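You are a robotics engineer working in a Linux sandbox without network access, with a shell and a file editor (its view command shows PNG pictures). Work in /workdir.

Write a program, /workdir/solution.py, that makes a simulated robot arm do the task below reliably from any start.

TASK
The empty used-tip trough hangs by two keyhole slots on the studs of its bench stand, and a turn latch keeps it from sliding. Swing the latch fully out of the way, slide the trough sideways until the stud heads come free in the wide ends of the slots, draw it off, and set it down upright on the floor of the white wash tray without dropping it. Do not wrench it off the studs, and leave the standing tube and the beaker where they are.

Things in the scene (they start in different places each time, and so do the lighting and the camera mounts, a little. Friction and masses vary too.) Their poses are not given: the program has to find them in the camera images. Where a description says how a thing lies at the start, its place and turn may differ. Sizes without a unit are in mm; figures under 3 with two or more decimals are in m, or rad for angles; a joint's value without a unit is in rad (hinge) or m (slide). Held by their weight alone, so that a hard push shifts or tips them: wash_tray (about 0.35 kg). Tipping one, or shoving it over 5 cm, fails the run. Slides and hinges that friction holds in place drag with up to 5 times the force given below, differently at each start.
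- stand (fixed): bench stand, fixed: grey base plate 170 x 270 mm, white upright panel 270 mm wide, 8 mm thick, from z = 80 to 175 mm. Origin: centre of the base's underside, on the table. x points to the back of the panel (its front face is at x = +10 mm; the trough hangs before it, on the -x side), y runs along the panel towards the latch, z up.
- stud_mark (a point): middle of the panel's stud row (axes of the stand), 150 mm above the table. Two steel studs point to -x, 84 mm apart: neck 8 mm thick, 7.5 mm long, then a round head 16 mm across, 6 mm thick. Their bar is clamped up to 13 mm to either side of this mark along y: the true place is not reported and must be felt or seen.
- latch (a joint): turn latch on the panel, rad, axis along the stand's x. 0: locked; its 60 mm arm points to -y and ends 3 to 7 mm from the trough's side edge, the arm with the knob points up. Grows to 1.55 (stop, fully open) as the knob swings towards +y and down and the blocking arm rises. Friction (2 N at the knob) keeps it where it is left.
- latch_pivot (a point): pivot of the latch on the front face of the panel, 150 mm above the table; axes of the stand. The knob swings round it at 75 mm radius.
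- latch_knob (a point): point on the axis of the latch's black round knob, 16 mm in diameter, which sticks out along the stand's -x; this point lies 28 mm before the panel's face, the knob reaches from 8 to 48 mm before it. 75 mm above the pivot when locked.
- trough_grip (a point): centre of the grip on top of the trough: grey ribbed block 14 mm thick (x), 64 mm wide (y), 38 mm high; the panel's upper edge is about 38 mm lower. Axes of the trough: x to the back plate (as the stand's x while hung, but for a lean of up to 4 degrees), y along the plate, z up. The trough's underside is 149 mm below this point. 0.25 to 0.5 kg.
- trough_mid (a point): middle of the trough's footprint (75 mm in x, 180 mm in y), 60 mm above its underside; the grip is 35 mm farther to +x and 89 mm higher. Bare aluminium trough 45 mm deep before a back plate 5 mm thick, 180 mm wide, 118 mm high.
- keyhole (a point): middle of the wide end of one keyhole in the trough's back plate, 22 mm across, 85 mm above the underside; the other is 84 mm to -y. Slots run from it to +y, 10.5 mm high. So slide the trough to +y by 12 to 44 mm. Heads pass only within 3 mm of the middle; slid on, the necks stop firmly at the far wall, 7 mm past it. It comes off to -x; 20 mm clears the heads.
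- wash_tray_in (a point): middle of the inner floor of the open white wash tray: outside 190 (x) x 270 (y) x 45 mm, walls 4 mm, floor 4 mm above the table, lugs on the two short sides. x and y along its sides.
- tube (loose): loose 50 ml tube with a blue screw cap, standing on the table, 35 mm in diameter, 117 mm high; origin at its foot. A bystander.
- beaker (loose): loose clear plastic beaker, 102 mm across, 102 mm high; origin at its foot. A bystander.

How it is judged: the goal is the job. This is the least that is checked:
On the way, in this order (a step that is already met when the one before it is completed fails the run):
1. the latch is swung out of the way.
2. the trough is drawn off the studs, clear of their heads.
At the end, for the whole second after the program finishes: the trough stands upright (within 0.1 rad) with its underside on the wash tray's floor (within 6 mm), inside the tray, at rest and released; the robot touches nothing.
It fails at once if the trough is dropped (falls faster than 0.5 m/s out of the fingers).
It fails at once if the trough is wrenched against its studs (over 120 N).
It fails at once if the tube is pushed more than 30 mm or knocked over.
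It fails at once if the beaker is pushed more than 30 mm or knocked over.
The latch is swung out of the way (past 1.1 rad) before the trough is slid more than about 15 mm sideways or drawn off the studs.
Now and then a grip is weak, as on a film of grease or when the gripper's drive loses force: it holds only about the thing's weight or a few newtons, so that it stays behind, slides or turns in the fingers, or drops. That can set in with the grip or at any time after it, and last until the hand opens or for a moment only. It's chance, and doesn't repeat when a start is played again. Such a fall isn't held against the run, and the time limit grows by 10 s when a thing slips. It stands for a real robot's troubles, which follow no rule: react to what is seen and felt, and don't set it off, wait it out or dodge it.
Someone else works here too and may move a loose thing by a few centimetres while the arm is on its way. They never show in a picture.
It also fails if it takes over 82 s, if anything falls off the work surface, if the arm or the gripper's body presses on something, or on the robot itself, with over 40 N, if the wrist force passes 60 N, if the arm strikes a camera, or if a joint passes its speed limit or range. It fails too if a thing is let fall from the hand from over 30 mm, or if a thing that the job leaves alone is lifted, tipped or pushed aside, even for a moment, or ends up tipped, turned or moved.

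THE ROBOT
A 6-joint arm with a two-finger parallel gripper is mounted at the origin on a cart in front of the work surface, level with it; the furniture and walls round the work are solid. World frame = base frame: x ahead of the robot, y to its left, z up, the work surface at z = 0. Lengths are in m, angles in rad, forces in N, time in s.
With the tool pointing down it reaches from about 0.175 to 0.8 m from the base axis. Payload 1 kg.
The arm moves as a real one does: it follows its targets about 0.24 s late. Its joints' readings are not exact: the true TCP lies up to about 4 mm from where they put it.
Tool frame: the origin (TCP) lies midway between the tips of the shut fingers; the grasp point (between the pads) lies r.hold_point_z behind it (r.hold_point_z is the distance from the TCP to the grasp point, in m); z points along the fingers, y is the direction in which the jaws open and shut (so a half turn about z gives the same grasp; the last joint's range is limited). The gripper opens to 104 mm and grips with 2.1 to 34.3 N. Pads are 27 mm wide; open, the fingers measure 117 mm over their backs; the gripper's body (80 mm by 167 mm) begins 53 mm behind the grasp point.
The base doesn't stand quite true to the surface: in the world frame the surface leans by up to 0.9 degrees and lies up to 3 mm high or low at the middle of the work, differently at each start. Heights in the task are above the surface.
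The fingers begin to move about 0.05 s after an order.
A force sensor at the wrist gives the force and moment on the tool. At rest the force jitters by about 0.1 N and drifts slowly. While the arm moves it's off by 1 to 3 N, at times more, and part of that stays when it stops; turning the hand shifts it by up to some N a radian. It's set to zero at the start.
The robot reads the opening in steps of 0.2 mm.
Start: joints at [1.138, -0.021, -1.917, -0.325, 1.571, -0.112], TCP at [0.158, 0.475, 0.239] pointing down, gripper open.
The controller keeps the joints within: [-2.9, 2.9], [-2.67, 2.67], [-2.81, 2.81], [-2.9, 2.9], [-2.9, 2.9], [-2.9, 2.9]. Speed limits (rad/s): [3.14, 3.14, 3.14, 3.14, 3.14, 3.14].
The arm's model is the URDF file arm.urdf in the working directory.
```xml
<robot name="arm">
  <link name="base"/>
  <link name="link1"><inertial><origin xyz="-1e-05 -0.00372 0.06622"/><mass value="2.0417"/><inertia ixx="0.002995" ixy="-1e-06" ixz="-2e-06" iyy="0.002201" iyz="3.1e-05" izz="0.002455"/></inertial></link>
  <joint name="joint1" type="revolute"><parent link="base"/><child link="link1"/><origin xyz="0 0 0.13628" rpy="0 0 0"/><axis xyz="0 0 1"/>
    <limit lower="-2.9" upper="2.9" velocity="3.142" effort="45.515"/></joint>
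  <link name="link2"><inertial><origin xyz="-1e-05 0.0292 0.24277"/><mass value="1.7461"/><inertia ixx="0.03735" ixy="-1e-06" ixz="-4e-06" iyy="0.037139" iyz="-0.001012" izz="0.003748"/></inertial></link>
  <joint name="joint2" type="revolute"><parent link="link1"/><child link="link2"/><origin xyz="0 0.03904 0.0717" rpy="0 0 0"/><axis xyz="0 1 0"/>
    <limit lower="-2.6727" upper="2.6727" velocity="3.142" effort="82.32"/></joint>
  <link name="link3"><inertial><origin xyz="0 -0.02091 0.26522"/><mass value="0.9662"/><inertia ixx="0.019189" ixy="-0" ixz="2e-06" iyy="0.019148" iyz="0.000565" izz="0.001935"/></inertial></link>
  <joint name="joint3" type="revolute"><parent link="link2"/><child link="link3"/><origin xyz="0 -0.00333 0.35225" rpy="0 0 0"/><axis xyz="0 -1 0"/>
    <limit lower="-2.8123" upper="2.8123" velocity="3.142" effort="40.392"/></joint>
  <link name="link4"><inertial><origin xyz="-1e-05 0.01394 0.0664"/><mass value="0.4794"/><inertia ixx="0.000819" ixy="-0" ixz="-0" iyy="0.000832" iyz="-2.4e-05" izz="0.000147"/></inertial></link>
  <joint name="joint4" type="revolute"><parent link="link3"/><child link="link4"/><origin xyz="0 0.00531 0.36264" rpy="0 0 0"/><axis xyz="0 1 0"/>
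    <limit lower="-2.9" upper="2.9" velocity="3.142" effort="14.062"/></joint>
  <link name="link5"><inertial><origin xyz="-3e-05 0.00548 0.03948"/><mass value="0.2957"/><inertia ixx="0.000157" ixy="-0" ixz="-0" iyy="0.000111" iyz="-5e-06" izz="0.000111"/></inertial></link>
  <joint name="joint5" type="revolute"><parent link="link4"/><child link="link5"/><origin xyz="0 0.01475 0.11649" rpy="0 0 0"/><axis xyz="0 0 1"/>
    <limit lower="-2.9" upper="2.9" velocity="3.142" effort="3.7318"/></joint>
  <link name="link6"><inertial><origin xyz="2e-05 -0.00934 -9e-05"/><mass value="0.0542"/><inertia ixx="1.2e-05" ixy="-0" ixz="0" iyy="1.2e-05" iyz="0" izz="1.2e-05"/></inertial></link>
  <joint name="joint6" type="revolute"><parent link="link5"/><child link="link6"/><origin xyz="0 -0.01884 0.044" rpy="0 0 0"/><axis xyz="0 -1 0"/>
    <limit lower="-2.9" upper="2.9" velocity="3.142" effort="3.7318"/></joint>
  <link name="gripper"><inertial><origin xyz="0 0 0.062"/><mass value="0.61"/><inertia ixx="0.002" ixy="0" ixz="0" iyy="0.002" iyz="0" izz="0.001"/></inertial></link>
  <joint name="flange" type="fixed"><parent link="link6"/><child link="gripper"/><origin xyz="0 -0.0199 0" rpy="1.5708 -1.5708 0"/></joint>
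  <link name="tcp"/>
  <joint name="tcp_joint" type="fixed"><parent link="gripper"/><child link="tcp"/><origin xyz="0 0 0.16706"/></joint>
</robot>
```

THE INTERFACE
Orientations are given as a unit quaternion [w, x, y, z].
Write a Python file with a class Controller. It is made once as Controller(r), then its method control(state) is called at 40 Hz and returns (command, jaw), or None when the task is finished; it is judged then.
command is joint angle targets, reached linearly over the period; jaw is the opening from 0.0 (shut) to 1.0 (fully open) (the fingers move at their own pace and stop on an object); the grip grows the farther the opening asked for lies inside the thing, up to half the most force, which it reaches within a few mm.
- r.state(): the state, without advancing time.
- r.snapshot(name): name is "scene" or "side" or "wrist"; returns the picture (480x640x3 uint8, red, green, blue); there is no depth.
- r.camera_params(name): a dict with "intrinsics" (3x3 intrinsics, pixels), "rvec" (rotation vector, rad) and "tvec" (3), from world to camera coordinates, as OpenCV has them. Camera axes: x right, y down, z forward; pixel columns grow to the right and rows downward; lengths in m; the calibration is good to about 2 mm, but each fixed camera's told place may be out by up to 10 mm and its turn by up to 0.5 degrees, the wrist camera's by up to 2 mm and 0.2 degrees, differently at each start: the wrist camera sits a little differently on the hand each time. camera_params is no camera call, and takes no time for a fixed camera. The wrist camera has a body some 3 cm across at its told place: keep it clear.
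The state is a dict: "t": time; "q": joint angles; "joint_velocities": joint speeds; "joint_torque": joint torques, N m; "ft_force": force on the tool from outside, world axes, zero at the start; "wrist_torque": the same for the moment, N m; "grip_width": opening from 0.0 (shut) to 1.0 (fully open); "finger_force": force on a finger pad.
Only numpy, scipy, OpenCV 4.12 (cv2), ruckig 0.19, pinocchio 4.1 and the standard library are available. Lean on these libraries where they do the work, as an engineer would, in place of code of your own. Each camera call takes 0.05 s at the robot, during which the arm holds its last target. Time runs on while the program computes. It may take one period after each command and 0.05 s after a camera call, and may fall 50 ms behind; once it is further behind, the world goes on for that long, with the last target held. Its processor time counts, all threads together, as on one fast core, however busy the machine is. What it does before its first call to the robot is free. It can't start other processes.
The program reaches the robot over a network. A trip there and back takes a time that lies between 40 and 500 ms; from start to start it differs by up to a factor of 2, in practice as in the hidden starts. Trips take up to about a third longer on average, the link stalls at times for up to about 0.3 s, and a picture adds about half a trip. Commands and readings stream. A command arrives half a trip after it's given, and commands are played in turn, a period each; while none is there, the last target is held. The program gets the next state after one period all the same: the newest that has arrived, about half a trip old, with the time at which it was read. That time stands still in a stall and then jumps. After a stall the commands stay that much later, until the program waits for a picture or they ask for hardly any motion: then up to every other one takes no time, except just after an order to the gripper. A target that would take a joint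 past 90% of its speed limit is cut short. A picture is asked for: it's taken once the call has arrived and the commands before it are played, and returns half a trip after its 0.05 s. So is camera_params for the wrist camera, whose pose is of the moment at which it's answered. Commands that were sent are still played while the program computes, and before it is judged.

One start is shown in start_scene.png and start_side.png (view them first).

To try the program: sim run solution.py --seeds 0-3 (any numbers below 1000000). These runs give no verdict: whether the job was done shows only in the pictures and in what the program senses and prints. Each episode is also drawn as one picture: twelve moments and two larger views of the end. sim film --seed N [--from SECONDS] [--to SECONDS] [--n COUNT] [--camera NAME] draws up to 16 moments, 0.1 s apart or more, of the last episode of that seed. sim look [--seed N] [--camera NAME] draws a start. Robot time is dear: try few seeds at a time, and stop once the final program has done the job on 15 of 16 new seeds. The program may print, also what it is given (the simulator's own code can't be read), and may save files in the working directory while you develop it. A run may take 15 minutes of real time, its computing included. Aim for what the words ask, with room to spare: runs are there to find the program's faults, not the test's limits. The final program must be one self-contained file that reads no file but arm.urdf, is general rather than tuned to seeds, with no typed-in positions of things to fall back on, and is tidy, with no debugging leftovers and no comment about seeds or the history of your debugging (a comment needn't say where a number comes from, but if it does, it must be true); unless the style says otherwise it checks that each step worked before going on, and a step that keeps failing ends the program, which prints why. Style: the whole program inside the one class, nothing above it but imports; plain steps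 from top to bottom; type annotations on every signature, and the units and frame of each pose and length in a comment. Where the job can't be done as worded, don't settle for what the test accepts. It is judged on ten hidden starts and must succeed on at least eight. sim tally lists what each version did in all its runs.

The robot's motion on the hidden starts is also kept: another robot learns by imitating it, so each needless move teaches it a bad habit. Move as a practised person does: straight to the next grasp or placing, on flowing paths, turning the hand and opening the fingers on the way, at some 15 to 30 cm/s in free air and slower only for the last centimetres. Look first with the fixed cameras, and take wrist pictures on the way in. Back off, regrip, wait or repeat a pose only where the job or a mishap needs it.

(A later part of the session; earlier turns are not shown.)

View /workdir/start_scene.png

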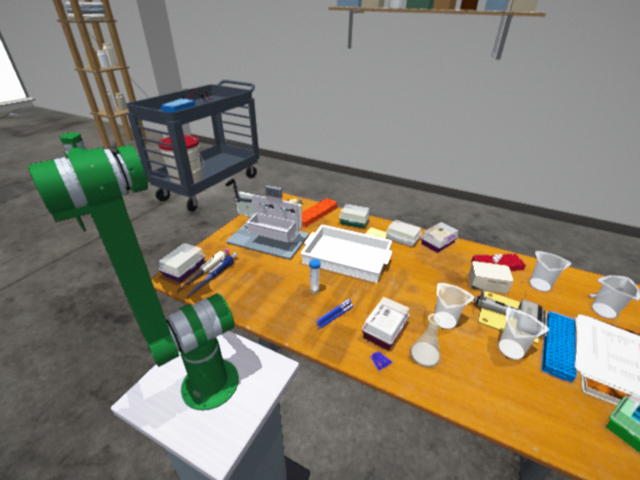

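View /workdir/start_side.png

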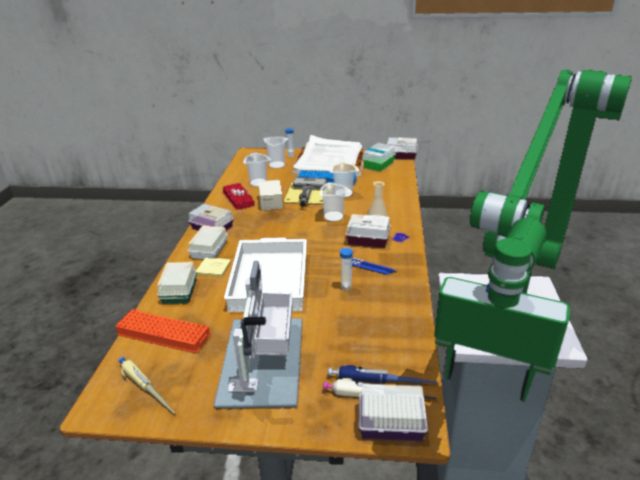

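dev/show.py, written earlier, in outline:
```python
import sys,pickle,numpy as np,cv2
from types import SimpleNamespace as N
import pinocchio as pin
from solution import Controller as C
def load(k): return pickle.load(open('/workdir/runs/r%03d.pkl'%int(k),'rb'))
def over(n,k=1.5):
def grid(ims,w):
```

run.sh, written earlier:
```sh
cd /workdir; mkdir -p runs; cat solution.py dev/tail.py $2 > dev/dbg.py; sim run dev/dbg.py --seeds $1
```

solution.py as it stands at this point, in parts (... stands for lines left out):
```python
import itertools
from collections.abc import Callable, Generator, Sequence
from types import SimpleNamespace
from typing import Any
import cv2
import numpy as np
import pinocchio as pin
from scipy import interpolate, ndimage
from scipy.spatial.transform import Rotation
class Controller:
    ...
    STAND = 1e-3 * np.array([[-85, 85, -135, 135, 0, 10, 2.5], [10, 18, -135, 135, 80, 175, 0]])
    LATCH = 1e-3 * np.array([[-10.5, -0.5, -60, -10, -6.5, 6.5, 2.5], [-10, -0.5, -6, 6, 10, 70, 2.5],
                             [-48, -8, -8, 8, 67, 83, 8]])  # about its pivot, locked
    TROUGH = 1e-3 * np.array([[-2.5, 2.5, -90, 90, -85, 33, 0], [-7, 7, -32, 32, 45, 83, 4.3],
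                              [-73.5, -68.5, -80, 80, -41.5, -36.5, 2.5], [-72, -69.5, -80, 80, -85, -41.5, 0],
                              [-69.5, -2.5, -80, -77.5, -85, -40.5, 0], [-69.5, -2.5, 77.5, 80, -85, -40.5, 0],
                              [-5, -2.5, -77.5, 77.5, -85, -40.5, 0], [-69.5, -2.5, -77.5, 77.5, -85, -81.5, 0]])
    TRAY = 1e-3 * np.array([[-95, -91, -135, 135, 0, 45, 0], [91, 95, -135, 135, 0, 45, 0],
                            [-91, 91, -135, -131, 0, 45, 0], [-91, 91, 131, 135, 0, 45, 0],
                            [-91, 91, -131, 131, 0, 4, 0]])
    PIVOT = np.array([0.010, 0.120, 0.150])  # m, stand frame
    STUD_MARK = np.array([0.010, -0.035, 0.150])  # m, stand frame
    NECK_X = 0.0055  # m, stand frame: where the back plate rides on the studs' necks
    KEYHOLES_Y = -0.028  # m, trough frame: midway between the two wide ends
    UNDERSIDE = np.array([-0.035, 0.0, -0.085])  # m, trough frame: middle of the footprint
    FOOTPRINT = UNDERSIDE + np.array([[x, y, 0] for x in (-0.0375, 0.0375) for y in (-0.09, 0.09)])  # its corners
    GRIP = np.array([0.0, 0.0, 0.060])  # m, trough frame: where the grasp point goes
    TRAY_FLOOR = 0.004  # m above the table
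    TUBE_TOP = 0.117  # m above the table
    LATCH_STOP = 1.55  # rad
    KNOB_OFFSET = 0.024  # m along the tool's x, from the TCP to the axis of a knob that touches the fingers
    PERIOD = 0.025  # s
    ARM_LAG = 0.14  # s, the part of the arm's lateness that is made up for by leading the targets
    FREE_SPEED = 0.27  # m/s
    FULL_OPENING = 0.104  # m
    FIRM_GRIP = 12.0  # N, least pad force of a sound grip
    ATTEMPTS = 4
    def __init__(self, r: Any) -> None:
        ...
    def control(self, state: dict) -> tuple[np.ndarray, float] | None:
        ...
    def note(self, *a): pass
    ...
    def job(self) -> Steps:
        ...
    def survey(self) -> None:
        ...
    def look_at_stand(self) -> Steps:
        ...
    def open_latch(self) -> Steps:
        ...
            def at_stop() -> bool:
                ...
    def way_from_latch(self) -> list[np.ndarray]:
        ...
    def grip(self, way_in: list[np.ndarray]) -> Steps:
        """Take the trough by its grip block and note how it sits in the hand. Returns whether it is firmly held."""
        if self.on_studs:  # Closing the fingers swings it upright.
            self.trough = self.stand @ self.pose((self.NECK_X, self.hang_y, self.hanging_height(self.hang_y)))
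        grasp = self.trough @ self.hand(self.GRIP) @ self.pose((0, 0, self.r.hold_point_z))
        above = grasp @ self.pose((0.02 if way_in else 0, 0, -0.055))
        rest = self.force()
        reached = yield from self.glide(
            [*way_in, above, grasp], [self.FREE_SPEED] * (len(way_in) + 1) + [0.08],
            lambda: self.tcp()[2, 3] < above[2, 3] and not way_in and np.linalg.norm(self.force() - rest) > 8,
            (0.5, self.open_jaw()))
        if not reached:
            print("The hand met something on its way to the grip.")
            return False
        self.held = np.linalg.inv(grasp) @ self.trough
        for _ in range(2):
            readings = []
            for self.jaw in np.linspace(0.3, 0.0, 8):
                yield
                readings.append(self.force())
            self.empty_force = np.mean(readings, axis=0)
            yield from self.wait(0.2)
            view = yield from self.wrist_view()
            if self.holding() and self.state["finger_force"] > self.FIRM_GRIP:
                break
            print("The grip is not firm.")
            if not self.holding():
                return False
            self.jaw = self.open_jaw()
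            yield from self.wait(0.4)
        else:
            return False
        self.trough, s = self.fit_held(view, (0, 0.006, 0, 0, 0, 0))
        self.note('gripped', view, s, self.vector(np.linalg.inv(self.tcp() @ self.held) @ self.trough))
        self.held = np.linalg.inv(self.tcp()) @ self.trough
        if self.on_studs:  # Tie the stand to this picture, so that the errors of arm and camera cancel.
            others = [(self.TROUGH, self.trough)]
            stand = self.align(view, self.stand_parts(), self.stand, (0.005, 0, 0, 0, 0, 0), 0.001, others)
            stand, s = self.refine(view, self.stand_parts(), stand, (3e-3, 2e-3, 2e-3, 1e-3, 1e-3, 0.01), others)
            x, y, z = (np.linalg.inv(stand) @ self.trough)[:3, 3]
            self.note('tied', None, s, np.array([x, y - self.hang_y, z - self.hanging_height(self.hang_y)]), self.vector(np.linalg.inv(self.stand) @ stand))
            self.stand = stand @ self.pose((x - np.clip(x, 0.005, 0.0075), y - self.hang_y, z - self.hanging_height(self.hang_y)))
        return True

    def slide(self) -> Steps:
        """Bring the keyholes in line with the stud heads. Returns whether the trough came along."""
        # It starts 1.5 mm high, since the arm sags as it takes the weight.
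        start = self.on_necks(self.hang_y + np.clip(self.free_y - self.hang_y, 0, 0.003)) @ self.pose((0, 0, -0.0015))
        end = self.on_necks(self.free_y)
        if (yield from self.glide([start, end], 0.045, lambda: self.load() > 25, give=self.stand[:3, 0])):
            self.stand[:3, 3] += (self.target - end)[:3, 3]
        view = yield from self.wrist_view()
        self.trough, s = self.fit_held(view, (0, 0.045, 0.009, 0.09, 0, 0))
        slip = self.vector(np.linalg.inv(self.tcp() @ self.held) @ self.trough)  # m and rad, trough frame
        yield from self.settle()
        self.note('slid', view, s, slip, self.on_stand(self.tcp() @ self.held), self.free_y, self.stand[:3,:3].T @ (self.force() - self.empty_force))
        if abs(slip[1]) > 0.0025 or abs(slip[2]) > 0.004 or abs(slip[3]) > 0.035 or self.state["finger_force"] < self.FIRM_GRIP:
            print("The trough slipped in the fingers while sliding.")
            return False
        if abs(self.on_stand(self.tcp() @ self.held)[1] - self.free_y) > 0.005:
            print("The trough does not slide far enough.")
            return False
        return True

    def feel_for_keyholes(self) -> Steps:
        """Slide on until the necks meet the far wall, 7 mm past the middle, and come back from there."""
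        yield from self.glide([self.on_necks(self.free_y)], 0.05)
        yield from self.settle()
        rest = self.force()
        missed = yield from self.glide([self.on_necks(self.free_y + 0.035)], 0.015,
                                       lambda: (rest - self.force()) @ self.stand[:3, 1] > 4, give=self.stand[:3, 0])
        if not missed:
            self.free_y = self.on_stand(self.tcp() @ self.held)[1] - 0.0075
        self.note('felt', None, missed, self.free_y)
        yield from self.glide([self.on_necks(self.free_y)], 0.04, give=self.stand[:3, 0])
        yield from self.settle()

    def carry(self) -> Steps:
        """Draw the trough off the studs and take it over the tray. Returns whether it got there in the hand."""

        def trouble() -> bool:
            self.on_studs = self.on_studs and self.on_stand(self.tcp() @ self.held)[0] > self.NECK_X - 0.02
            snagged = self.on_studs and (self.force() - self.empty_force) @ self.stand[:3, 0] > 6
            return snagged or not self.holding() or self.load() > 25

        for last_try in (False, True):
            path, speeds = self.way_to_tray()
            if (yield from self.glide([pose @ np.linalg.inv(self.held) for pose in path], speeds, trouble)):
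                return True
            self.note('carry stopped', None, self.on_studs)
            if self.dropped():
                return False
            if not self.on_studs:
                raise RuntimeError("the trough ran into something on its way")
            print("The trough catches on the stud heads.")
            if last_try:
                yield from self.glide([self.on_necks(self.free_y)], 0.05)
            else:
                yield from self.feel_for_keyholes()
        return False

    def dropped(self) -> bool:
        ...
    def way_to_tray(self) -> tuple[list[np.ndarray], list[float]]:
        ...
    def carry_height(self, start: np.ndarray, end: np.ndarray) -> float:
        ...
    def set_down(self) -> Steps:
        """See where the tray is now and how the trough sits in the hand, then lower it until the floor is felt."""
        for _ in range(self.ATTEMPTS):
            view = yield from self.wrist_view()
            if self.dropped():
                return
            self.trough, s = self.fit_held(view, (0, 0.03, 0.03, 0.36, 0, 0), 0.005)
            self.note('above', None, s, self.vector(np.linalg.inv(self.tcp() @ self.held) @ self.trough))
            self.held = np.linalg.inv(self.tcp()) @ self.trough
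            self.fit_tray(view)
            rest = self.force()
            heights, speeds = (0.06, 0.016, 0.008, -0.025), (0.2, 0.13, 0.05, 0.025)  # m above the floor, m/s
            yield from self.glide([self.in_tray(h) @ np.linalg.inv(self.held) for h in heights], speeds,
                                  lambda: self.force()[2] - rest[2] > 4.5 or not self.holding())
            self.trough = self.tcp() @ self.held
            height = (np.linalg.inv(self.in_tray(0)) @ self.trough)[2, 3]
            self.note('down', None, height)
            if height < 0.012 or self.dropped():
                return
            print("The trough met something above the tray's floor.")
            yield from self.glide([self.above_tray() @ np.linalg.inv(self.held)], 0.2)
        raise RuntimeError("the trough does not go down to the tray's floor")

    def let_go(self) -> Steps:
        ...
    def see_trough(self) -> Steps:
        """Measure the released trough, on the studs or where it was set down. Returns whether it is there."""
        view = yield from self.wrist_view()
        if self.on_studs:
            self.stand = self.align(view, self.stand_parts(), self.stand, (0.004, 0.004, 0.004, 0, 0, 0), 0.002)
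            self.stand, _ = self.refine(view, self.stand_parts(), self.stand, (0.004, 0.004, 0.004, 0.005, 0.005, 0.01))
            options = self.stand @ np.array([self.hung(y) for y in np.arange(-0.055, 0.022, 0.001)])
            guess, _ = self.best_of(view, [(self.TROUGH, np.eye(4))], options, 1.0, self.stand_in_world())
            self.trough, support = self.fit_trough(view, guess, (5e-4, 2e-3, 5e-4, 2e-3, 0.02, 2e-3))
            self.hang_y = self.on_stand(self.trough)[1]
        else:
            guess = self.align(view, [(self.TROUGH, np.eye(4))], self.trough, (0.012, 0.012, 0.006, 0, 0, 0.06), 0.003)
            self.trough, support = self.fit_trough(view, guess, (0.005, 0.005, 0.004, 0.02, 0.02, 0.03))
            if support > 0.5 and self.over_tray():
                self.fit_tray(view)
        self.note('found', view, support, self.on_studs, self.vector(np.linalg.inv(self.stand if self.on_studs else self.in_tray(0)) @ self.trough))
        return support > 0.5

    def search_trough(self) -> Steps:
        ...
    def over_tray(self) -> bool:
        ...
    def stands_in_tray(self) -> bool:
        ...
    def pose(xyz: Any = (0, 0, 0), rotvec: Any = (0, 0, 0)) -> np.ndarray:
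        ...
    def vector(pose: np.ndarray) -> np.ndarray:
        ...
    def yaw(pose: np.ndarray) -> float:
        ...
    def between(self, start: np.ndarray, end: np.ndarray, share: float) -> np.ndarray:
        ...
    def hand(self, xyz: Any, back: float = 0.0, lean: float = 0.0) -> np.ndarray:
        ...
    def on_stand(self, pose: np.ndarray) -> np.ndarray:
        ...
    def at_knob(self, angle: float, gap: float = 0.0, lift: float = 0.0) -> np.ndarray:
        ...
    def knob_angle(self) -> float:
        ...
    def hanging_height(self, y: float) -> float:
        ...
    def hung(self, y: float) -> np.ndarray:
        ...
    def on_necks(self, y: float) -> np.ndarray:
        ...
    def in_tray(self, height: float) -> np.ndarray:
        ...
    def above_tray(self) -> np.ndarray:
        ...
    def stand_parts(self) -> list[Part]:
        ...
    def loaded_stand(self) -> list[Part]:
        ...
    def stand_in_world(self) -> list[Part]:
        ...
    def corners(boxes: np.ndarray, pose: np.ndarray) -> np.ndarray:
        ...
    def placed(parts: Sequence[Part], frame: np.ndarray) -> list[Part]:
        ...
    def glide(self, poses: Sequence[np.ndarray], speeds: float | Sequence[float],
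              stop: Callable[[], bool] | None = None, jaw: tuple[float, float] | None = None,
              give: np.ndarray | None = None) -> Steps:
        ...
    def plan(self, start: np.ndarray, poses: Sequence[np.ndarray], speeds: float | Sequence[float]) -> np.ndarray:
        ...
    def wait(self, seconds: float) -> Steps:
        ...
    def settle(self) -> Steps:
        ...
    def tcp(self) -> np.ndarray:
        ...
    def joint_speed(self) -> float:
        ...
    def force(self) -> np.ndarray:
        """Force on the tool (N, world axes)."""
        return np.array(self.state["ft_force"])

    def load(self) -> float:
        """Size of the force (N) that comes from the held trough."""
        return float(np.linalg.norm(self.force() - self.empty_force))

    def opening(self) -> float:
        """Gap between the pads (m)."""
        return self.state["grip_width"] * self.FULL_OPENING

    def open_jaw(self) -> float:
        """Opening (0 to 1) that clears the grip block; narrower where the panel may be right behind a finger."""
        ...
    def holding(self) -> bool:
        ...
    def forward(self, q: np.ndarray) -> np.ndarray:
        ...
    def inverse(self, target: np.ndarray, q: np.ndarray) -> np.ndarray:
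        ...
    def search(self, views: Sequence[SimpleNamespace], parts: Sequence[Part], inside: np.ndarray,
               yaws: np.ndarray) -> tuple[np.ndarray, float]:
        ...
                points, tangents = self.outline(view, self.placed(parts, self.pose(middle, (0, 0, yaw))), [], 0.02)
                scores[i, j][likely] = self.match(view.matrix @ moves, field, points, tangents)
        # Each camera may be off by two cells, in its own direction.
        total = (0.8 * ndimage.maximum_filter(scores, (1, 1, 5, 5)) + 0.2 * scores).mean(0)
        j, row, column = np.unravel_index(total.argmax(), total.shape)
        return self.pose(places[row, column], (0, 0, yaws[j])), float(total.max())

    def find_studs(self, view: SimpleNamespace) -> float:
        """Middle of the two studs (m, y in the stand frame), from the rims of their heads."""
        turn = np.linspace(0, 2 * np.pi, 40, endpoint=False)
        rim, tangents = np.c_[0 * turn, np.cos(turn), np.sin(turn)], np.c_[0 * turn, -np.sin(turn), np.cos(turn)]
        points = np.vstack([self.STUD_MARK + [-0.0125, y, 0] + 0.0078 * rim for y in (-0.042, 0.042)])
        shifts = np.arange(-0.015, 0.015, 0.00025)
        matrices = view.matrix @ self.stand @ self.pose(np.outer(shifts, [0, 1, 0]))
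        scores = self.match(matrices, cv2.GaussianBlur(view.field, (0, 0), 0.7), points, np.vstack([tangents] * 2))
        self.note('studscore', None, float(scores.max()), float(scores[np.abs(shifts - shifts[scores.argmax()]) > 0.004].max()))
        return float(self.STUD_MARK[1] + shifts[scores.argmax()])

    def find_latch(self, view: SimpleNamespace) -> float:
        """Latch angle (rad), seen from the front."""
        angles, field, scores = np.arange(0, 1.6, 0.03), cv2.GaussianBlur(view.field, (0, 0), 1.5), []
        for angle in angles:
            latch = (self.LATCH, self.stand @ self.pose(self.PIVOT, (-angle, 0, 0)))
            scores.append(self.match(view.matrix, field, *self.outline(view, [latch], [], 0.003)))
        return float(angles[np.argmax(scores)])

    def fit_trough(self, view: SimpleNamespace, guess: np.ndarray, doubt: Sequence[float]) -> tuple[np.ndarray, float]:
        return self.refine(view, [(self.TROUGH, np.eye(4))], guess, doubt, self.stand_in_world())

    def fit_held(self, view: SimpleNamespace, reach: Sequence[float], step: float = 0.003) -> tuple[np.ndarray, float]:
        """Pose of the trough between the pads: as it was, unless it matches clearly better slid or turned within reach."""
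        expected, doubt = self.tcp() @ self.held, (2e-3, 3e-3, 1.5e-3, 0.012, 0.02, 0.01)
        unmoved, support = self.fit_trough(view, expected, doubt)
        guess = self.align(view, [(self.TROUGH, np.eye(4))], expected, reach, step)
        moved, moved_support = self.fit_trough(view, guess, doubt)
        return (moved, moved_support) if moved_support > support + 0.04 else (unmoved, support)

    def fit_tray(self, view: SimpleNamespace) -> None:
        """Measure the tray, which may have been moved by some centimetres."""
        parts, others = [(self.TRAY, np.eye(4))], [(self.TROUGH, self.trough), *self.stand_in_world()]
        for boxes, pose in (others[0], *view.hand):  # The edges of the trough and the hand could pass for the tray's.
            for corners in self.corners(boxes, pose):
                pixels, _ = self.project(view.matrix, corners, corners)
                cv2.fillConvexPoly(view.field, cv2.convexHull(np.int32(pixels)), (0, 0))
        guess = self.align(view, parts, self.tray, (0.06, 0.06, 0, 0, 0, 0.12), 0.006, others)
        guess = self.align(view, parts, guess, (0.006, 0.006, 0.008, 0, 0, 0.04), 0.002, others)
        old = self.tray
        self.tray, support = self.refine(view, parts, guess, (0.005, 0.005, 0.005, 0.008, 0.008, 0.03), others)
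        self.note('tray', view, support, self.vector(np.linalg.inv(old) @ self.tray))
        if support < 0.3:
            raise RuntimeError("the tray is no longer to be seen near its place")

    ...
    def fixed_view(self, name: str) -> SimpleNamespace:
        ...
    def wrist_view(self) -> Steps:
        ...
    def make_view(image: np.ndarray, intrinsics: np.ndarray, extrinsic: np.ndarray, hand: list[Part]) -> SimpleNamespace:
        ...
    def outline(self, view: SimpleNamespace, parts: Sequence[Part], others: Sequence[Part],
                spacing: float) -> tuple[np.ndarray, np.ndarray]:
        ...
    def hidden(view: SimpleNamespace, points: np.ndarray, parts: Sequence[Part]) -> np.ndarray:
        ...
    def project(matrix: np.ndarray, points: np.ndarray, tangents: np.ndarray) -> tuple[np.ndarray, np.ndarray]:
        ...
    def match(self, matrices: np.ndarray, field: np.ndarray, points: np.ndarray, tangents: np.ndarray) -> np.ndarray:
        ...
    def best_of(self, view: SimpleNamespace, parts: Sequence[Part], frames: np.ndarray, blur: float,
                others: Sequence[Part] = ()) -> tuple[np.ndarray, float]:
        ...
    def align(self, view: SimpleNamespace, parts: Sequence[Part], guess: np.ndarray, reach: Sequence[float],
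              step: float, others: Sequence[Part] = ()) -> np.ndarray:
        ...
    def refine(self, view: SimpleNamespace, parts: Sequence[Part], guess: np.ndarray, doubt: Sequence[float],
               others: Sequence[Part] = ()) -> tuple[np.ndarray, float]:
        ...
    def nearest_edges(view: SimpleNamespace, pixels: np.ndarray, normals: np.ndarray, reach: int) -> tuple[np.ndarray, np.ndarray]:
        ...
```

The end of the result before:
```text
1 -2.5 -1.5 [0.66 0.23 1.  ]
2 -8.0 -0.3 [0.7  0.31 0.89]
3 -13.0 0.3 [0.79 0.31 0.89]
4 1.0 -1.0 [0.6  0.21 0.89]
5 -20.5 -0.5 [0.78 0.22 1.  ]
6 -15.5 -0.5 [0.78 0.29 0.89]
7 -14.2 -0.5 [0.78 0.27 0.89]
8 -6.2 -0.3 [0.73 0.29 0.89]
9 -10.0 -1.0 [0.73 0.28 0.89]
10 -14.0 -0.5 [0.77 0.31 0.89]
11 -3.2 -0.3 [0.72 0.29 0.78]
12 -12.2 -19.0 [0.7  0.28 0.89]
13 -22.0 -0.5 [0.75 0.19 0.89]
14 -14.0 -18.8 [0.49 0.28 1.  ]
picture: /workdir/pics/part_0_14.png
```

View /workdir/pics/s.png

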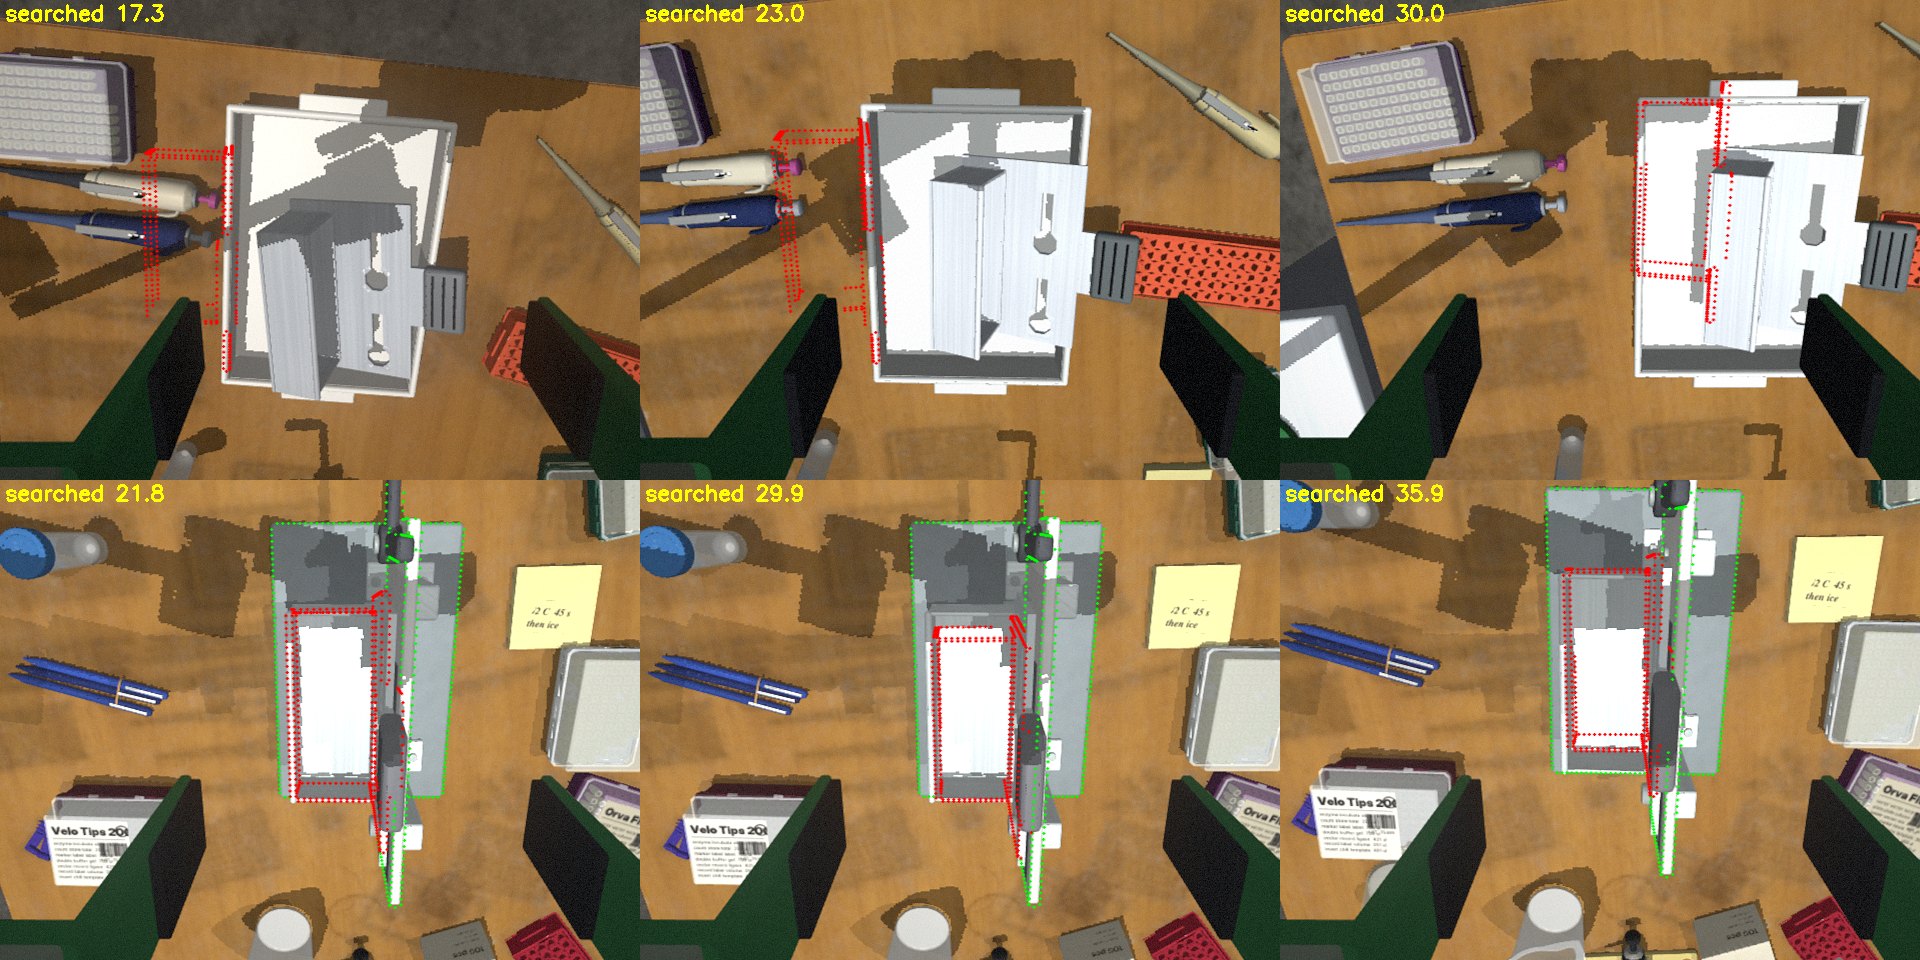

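```bash
cd /workdir; cat > dev/held.py <<'E'
import sys,glob,time;sys.path.insert(0,'dev')
from show import *
from scipy import ndimage
cv2.setNumThreads(1)
np.set_printoptions(precision=1,suppress=True,linewidth=200)
P=[(c.TROUGH,np.eye(4))]
for k in range(5,len(glob.glob('runs/*'))):
    log,notes,*_=load(k)
    for n in notes:
        if n['name']!='slid':continue
        v=mkview(n);c.latch_angle=n['latch'];c.stand=n['stand'];E=n['hand'][0][1]@n['held'];t=time.time()
        doubt=(2e-3,3e-3,2e-3,.015,.02,.01)
        U,su=c.fit_trough(v,E,doubt);out=[]
        for roll in np.arange(-.09,.091,.03):
            g=c.align(v,P,U@c.pose(c.GRIP,(roll,0,0))@c.pose(-c.GRIP),(0,.045,.009,0,0,0),.002)
            out.append(c.fit_trough(v,g,doubt))
        M,sm=max(out,key=lambda x:x[1])
        f=lambda T:c.vector(np.linalg.inv(E)@T)[1:4]*1e3
        print(k,'%.1f'%n['t'],f(U),'%.2f'%su,f(M),'%.2f'%sm,'was',n['a'][1][1:4]*1e3,'%.2f'%n['a'][0],'%.2fs'%(time.time()-t))
E
OMP_NUM_THREADS=1 python3 dev/held.py
```

```text
5 11.1 [-0.1  0.6  2.1] 0.86 [  0.8   1.4 -20.7] 0.89 was [-0.1  0.5  1.9] 0.86 0.09s
6 11.4 [-0.   0.8  0.8] 0.92 [-0.   1.   1.1] 0.92 was [-0.   0.6  0.5] 0.93 0.09s
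7 11.8 [0.2 0.5 3.7] 0.85 [0.2 0.6 3.9] 0.86 was [0.2 0.5 3.5] 0.84 0.09s
8 12.6 [-1.2  0.9 10.2] 0.90 [-1.2  1.7 16.9] 0.87 was [-1.1  0.6  8. ] 0.89 0.09s
9 11.7 [-0.   0.3  4.4] 0.82 [-0.   0.4  5. ] 0.82 was [-0.   0.2  4. ] 0.82 0.09s
10 13.7 [0.  1.1 8.1] 0.83 [0.  1.4 9.2] 0.84 was [0.  1.  7.8] 0.83 0.09s
11 12.1 [-0.1  0.4  1.4] 0.80 [-0.1  0.5  2. ] 0.81 was [-0.1  0.4  1. ] 0.80 0.09s
12 12.7 [-0.9 -0.5 -9.2] 0.58 [ -3.3   0.7 -49.9] 0.90 was [-0.9 -0.4 -7.1] 0.58 0.09s
12 18.2 [ 0.7 -0.9 -1.5] 0.39 [-10.3  -0.8 -94.6] 0.86 was [-11.5  -1.2 -95.3] 0.77 0.09s
12 24.5 [-1.3 -0.4  5.7] 0.42 [-10.6  -1.2 -84.7] 0.77 was [ -9.3   4.8 -92.1] 0.64 0.08s
12 29.5 [-0.2 -0.9 -0.5] 0.37 [ -10.2   -3.3 -111.3] 0.90 was [-11.9  -1.7 -93.3] 0.71 0.09s
13 12.8 [ 0.8  0.5 -4.1] 0.52 [-11.2   0.6   0.7] 0.79 was [ -9.3  -1.6 -53.2] 0.65 0.09s
13 17.6 [ 0.  -0.7  1.4] 0.84 [-0.  -1.   1.7] 0.84 was [ 0.  -0.5  0.8] 0.84 0.08s
14 13.5 [-0.4 -1.4 -8. ] 0.55 [ -2.2  -3.4 -30.2] 0.79 was [ -2.3  -4.7 -32.9] 0.75 0.09s
14 18.8 [ 0.1 -0.7 -0.2] 0.43 [ -7.5  -3.6 -81.5] 0.84 was [ -6.9  -1.4 -79.8] 0.73 0.09s
14 26.8 [ -1.6  -1.6 -10.7] 0.61 [ -2.1  -2.9 -24.7] 0.77 was [ -0.2  -0.9 -61.7] 0.66 0.08s
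```

```bash
cd /workdir; python3 - <<'E'
exec(open('dev/ed.py').read())
sec("    def find_studs","    def find_latch",'''    def find_studs(self, view: SimpleNamespace) -> float:
        """Middle of the two studs (m, y in the stand frame): where their heads cover the dark slots."""
        # Points in the upper part of both slots, level with the plate's front (m, stand frame).
        stud, y, z = (a.ravel() for a in np.meshgrid([-0.042, 0.042], np.arange(0, 0.0455, 0.00025), np.arange(0, 0.0036, 0.0005)))
        points = np.c_[np.full(y.size, 0.0025), self.hang_y + self.KEYHOLES_Y + stud + y, self.STUD_MARK[2] + z]
        rays = points - self.on_stand(self.pose(view.eye))
        pixels, _ = self.project(view.matrix @ self.stand, points, rays)
        tone = cv2.remap(view.tone, np.float32(pixels[None]), None, cv2.INTER_LINEAR)[0].mean(1)
        dark, bright = np.percentile(tone, [25, 85])
        light = np.clip(1.5 * (tone - dark) / (bright - dark + 1e-6), 0, 1)
        # For each possible middle: how near each line of sight comes to the axis of a head (m).
        middles = self.STUD_MARK[1] + np.arange(-0.015, 0.015, 0.00025)
        passing = (points - depth * rays / rays[:, :1] for depth in np.linspace(0, 0.005, 4))
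        miss = np.min([np.hypot(p[:, 1] - stud - middles[:, None], p[:, 2] - self.STUD_MARK[2]) for p in passing], axis=0)
        head, beside = miss < 0.008, (miss >= 0.008) & (miss < 0.013)
        contrast = head @ light / head.sum(1) - beside @ light / beside.sum(1)
        self.note('studscore', None, float(contrast.max()), float(contrast[np.abs(middles - middles[contrast.argmax()]) > 0.005].max()))
        return float(middles[contrast.argmax()])

''')
sec("    def fit_held","    def fit_tray",'''    def fit_held(self, view: SimpleNamespace, turn: float) -> np.ndarray:
        """Pose of the trough between the pads: as it was, unless it matches clearly better slid, or turned up to `turn` (rad)."""
        doubt = (2e-3, 3e-3, 2e-3, 0.015, 0.02, 0.01)
        unmoved, support = self.fit_trough(view, self.tcp() @ self.held, doubt)
        self.note('held', None, support)
        if support > 0.75:
            return unmoved
        fits = [(unmoved, support + 0.05)]
        for angle in np.arange(-turn, turn + 0.01, 0.03):
            guess = unmoved @ self.pose(self.GRIP, (angle, 0, 0)) @ self.pose(-self.GRIP - [0, 0, 0.012])
            guess = self.align(view, [(self.TROUGH, np.eye(4))], guess, (0, 0.044, 0.02, 0, 0, 0), 0.002)
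            fits.append(self.fit_trough(view, guess, doubt))
        self.note('held', None, max(f[1] for f in fits))
        return max(fits, key=lambda fit: fit[1])[0]

''')
rep('''        self.trough, s = self.fit_held(view, (0, 0.006, 0, 0, 0, 0))
        self.note('gripped', view, s,''','''        self.trough = self.fit_held(view, 0.0)
        self.note('gripped', view,''')
rep('''            self.trough, s = self.fit_held(view, (0, 0.03, 0.03, 0.36, 0, 0), 0.005)
            self.note('above', None, s,''','''            self.trough = self.fit_held(view, 0.3)
            self.note('above', None,''')
sec("    def slide(","    def carry(",'''    def slide(self) -> Steps:
        """Bring the keyholes in line with the stud heads. Returns whether the trough came along."""
        # It starts 1.5 mm high, since the arm sags as it takes the weight.
        start = self.on_necks(self.hang_y + np.clip(self.free_y - self.hang_y, 0, 0.003)) @ self.pose((0, 0, -0.0015))
        end = self.on_necks(self.free_y)
        if (yield from self.glide([start, end], 0.045, lambda: self.drag() > 10, give=self.stand[:3, 0])):
            self.stand[:3, 3] += (self.target - end)[:3, 3]
        view = yield from self.wrist_view()
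        self.trough = self.fit_held(view, 0.09)
        slip = self.vector(np.linalg.inv(self.tcp() @ self.held) @ self.trough)  # m and rad, trough frame
        yield from self.settle()
        self.note('slid', view, slip, self.on_stand(self.tcp() @ self.held), self.free_y, self.stand[:3,:3].T @ (self.force() - self.empty_force))
        if self.drag() > 4.5 or abs(self.on_stand(self.tcp() @ self.held)[1] - self.free_y) > 0.005:
            print("The necks have met the far wall early.")
            yield from self.back_from_wall()
        elif abs(slip[1]) > 0.0025 or abs(slip[2]) > 0.004 or abs(slip[3]) > 0.035:
            print("The trough slipped in the fingers while sliding.")
            return False
        if self.state["finger_force"] < self.FIRM_GRIP:
            print("The grip has gone weak.")
            return False
        return True

    def feel_for_keyholes(self) -> Steps:
        """Put the trough back on the necks and slide it on until they meet the far wall of the wide ends."""
        yield from self.glide([self.on_necks(self.free_y)], 0.05)
        yield from self.glide([self.on_necks(self.free_y + 0.035)], 0.015, lambda: self.drag() > 4, give=self.stand[:3, 0])
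        self.trough = self.fit_held((yield from self.wrist_view()), 0.09)
        yield from self.back_from_wall()

    def back_from_wall(self) -> Steps:
        """With the trough seen against the far wall, 7 mm past the middle, bring it back to the middle."""
        self.held = np.linalg.inv(self.tcp()) @ self.trough
        self.free_y = self.on_stand(self.trough)[1] - 0.007
        self.note('wall', None, self.free_y)
        yield from self.glide([self.on_necks(self.free_y)], 0.03, give=self.stand[:3, 0])
        yield from self.wait(0.2)
        yield from self.settle()

''')
rep('''    def opening(self)''','''    def drag(self) -> float:
        """Force (N) that opposes sliding the held trough towards the latch."""
        return float((self.empty_force - self.force()) @ self.stand[:3, 1])

    def opening(self)''')
rep("support > 0.5 and self.over_tray()","support > 0.4 and self.over_tray()")
rep("        return support > 0.5\n","        return support > 0.4\n")
save()
E
bash dev/run.sh 11-22 > dev/out.txt; grep -vE "survey|drawn|tied|gripped" dev/out.txt
```

```text
seed 11: ran (20.42 s, 0.86 s of it while the program computed)
  peaks (forces smoothed over 0.04 s; joint_speed as a share of its limit): {'wrist_N': 23.39, 'joint_speed': 0.41}
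  printed:
    3.38 studscore 0.7062 0.2863
    3.38 look 0.7061 0.7572 -0.036 -0.012
    7.27 latch 1.5715 10.5335
    10.41 held 0.8834
    11.62 held 0.9063
    11.67 slid [ 0.0007 -0.0001  0.0001  0.0016 -0.0136  0.0004] [ 0.0047 -0.0111  0.1496] -0.012 [-0.001  -0.1446 -3.5628]
    15.50 held 0.9072
    15.50 above [ 0.0009  0.0001 -0.0002 -0.0007 -0.0122  0.0018]
    15.50 tray 0.6039 [-0.0025  0.004   0.0029  0.0019  0.0063 -0.0091]
    17.34 down -0.0025
    18.99 tray 0.5404 [-0.0002 -0.002   0.0025  0.0009  0.0012  0.0006]
    18.99 found 0.8807 False [ 0.0033  0.0006 -0.0042 -0.0049 -0.0189 -0.0048]
    The trough stands in the wash tray.
    saved 16
seed 12: ran (22.06 s, 0.88 s of it while the program computed)
  peaks (forces smoothed over 0.04 s; joint_speed as a share of its limit): {'wrist_N': 12.07, 'joint_speed': 0.41}
  printed:
    4.69 studscore 0.76 0.1659
    4.69 look 0.6702 0.6241 -0.0371 -0.022
    8.88 latch 1.5616 12.0895
    11.85 held 0.8664
    12.74 held 0.9093
    13.07 slid [ 0.0002  0.0001  0.0003  0.0029 -0.004  -0.0027] [ 0.0046 -0.0225  0.149 ] -0.022 [ 0.222   0.5108 -4.4925]
    17.41 held 0.8442
    17.41 above [ 0.0003  0.0001  0.0003  0.0039 -0.004  -0.0022]
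    17.41 tray 0.6289 [-0.0046 -0.006   0.0046  0.0022  0.0046 -0.0147]
    19.18 down -0.0008
    20.63 tray 0.5801 [-0.     -0.0013 -0.0012 -0.0017 -0.001  -0.002 ]
    20.63 found 0.8619 False [ 0.0029  0.0022  0.0001 -0.0033 -0.0096 -0.0025]
    The trough stands in the wash tray.
    saved 17
seed 13: ran (21.92 s, 0.92 s of it while the program computed)
  peaks (forces smoothed over 0.04 s; joint_speed as a share of its limit): {'wrist_N': 11.67, 'joint_speed': 0.4}; upsets: ['wash_tray was moved 32 mm at 17.4 s']
  printed:
    4.31 studscore 0.4927 0.2762
    4.31 look 0.7599 0.4634 -0.0346 -0.014
    8.57 latch 1.6084 10.5273
    11.53 held 0.7298
    11.53 held 0.7798
    12.57 held 0.7772
    12.94 slid [ 0.0002 -0.0001 -0.0003  0.0011 -0.0013  0.0002] [ 0.0047 -0.0135  0.1488] -0.014 [-0.1294  0.0391 -3.4636]
    16.95 held 0.7893
    16.95 above [ 0.0003 -0.0001 -0.0005 -0.0003 -0.0046  0.0023]
    16.95 tray 0.4383 [ 0.0055 -0.0009  0.0101 -0.0021 -0.002  -0.0473]
    18.95 down -0.006
    20.48 tray 0.5896 [-0.0114 -0.0307 -0.0092 -0.0029 -0.0024 -0.0011]
    20.48 found 0.5813 False [ 0.0162  0.0328 -0.0051 -0.0054 -0.0152  0.0044]
    The trough stands in the wash tray.
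    saved 18
seed 14: ran (21.51 s, 0.91 s of it while the program computed)
  peaks (forces smoothed over 0.04 s; joint_speed as a share of its limit): {'wrist_N': 15.31, 'joint_speed': 0.41}
  printed:
    4.28 studscore 0.6844 0.308
    4.28 look 0.6361 0.761 -0.0349 -0.0032
    7.97 latch 1.5768 8.7432
    10.89 held 0.7716
    12.17 held 0.8089
    12.22 slid [ 0.0003 -0.      0.0002 -0.0005 -0.0048 -0.0008] [ 0.0059 -0.002   0.1497] -0.0032 [ 0.1658 -0.0751 -3.315 ]
    16.77 held 0.8807
    16.77 above [ 0.0004 -0.      0.0003  0.004  -0.0053  0.0012]
    16.77 tray 0.5762 [-0.0082 -0.0054  0.0006  0.0026  0.0028 -0.0353]
    18.60 down 0.0007
    20.08 tray 0.5904 [ 0.0011  0.0016  0.0021 -0.0019  0.0069  0.0005]
    20.08 found 0.858 False [ 0.0018 -0.0007 -0.0005  0.0026 -0.0126 -0.0004]
    The trough stands in the wash tray.
    saved 15
seed 15: ran (20.25 s, 1.25 s of it while the program computed)
  peaks (forces smoothed over 0.04 s; joint_speed as a share of its limit): {'wrist_N': 25.11, 'joint_speed': 0.69}
  printed:
    3.19 studscore 0.7717 0.2886
    3.19 look 0.7152 0.6996 -0.0348 -0.0035
    6.82 latch 1.484 12.7887
    9.92 held 0.5616
    9.92 held 0.6116
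    11.30 held 0.6712
    11.30 held 0.7212
    11.56 slid [-0.0006  0.0003  0.0009 -0.0025 -0.0173  0.0001] [ 0.0046 -0.0026  0.1493] -0.0035 [-0.3258  0.205  -4.4446]
    14.97 held 0.6769
    14.97 held 0.7269
    14.97 above [-0.0006  0.0002  0.0008 -0.0022 -0.0189  0.0004]
    14.97 tray 0.5742 [ 0.0062 -0.0015  0.0081  0.0037 -0.0024 -0.0434]
    17.39 down -0.0125
    18.82 tray 0.6006 [ 0.0015  0.0005 -0.0081  0.      0.0006 -0.0016]
    18.82 found 0.7157 False [-0.0039 -0.002   0.0011 -0.0008 -0.0019 -0.0007]
    The trough stands in the wash tray.
    saved 22
seed 16: ran (20.7 s, 0.76 s of it while the program computed)
  peaks (forces smoothed over 0.04 s; joint_speed as a share of its limit): {'wrist_N': 15.6, 'joint_speed': 0.4}; upsets: ['wash_tray was moved 20 mm at 7.3 s']
  printed:
    4.29 studscore 0.8394 0.2202
    4.29 look 0.7093 0.7052 -0.035 -0.0175
    8.17 latch 1.5708 12.2911
    11.21 held 0.8525
    12.14 held 0.8312
    12.32 slid [ 0.0003 -0.0001  0.0003  0.0028 -0.0046 -0.0003] [ 0.0047 -0.0176  0.1488] -0.0175 [-0.0861  0.3765 -3.0124]
    16.03 held 0.8884
    16.03 above [ 0.0003 -0.0001  0.0001  0.0013 -0.0049  0.0003]
    16.03 tray 0.5462 [ 0.0131 -0.0014  0.0077  0.0034 -0.0021  0.0049]
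    17.84 down -0.0043
    19.28 tray 0.6088 [ 0.      0.0018 -0.0007 -0.0025 -0.0071  0.0023]
    19.28 found 0.8586 False [ 0.0024 -0.0016 -0.0022  0.0021  0.0107 -0.005 ]
    The trough stands in the wash tray.
    saved 20
seed 17: ran (19.58 s, 0.8 s of it while the program computed)
  peaks (forces smoothed over 0.04 s; joint_speed as a share of its limit): {'wrist_N': 20.4, 'joint_speed': 0.39}
  printed:
    3.46 studscore 0.746 0.1968
    3.46 look 0.8588 0.7132 -0.0338 -0.0162
    7.09 latch 1.5376 8.2853
    10.05 held 0.8937
    11.29 held 0.8939
    11.29 slid [ 0.0006  0.      0.0003  0.0033 -0.0095 -0.0002] [ 0.0049 -0.0156  0.1495] -0.0162 [ 0.0074  0.1269 -3.4006]
    14.69 held 0.8893
    14.69 above [ 0.0006 -0.      0.0001  0.0038 -0.0095 -0.0006]
    14.69 tray 0.5822 [ 0.     -0.0002  0.0076  0.0021 -0.0012  0.0331]
    16.66 down -0.0054
    18.17 tray 0.5919 [ 0.0001  0.0005 -0.0043 -0.0015  0.0047  0.0032]
    18.17 found 0.7597 False [ 0.0022 -0.0009 -0.0041 -0.0011 -0.0065  0.0067]
    The trough stands in the wash tray.
    saved 19
seed 18: ran (21.47 s, 0.82 s of it while the program computed)
  peaks (forces smoothed over 0.04 s; joint_speed as a share of its limit): {'wrist_N': 16.09, 'joint_speed': 0.42}; upsets: ['wash_tray was moved 35 mm at 17.8 s']
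  printed:
    4.49 studscore 0.8029 0.2727
    4.49 look 0.7851 0.7127 -0.0341 -0.0142
    8.66 latch 1.5834 13.4222
    11.62 held 0.8647
    12.62 held 0.8321
    12.79 slid [ 0.0004 -0.0001  0.0004  0.003  -0.0077 -0.0004] [ 0.0054 -0.0128  0.1494] -0.0142 [-0.335   0.065  -2.3694]
    16.95 held 0.8334
    16.95 above [ 0.0005 -0.0001  0.0006  0.0048 -0.0081  0.0009]
    16.95 tray 0.6445 [-0.0004 -0.0069  0.0068  0.0035 -0.0004  0.0233]
    18.63 down 0.0006
    20.06 tray 0.6053 [ 0.0313  0.0177  0.0036  0.      0.0045 -0.0014]
    20.06 found 0.9012 False [-0.03   -0.0175 -0.0038 -0.0027 -0.0123  0.0015]
    The trough stands in the wash tray.
    saved 21
seed 19: ran (21.32 s, 1.29 s of it while the program computed)
  peaks (forces smoothed over 0.04 s; joint_speed as a share of its limit): {'wrist_N': 16.5, 'joint_speed': 0.38}
  printed:
    4.03 studscore 0.7098 0.2572
    4.03 look 0.6525 0.6937 -0.0356 0.001
    7.53 latch 1.5206 7.1189
    10.40 held 0.5634
    10.40 held 0.6134
    11.76 held 0.5799
    11.76 held 0.6299
    12.08 slid [ 0.0002  0.0005 -0.0005 -0.0055 -0.0132  0.0025] [0.0047 0.002  0.1493] 0.001 [-0.1592  0.1275 -3.7841]
    16.25 held 0.5807
    16.25 held 0.7013
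    16.25 above [ 0.0002 -0.0001  0.004  -0.0018 -0.0355 -0.0034]
    16.25 tray 0.5936 [-0.0004 -0.0058  0.0116  0.0002 -0.0014  0.0063]
    18.50 down -0.0072
    19.90 tray 0.5956 [ 0.0014  0.0009 -0.0043  0.0024  0.0072  0.0036]
    19.90 found 0.8654 False [-0.0066 -0.0001 -0.0032  0.0041 -0.007  -0.007 ]
    The trough stands in the wash tray.
    saved 24
seed 20: ran (21.64 s, 0.84 s of it while the program computed)
  peaks (forces smoothed over 0.04 s; joint_speed as a share of its limit): {'wrist_N': 12.27, 'joint_speed': 0.43}; upsets: ['wash_tray was moved 26 mm at 3.3 s']
  printed:
    4.78 studscore 0.5553 0.3408
    4.78 look 0.6861 0.7195 -0.0372 -0.0057
    8.93 latch 1.5538 6.528
    11.88 held 0.8185
    13.10 held 0.8121
    13.14 slid [ 0.0002  0.      0.0002  0.0006 -0.0018 -0.0007] [ 0.0052 -0.0052  0.1491] -0.0057 [-0.4455  0.2625 -3.1693]
    16.86 held 0.7682
    16.86 above [ 0.0002  0.      0.     -0.     -0.0014 -0.0002]
    16.86 tray 0.3883 [-0.0263  0.0161  0.0106  0.0013 -0.0035  0.0428]
    18.78 down -0.0091
    20.23 tray 0.3947 [-0.0016  0.0057 -0.0034 -0.0034  0.0002  0.0012]
    20.23 found 0.792 False [ 0.0041 -0.0059 -0.0058 -0.0018  0.0013 -0.0033]
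    The trough stands in the wash tray.
    saved 25
seed 21: ran (8.41 s, 0.66 s of it while the program computed)
  peaks (forces smoothed over 0.04 s; joint_speed as a share of its limit): {'wrist_N': 9.99, 'joint_speed': 0.39}
  printed:
    3.33 studscore 0.756 0.2901
    3.33 look 0.6627 0.5363 -0.0355 -0.0135
    Giving up: the next pose is out of the arm's reach.
    saved 23
seed 22: ran (22.15 s, 0.8 s of it while the program computed)
  peaks (forces smoothed over 0.04 s; joint_speed as a share of its limit): {'wrist_N': 11.16, 'joint_speed': 0.42}
  printed:
    4.34 studscore 0.7774 0.2591
    4.34 look 0.765 0.7432 -0.037 0.0008
    8.54 latch 1.5607 11.7385
    11.56 held 0.9037
    12.96 held 0.9166
    12.96 slid [ 0.0002  0.0001  0.0001  0.0014 -0.0032 -0.0005] [0.0049 0.0009 0.1492] 0.0008 [ 0.3799  0.3311 -3.4484]
    17.21 held 0.9289
    17.21 above [ 0.0002 -0.     -0.0001  0.0015 -0.0031 -0.0006]
    17.21 tray 0.581 [ 0.0061 -0.0044  0.0063 -0.001  -0.0031 -0.0129]
    19.19 down -0.0076
    20.71 tray 0.617 [ 0.0005  0.0027 -0.0046  0.0005 -0.0072 -0.0007]
    20.71 found 0.7129 False [ 0.0043 -0.0003 -0.0121 -0.0176 -0.0156  0.0069]
    The trough stands in the wash tray.
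    saved 26
12 run
```

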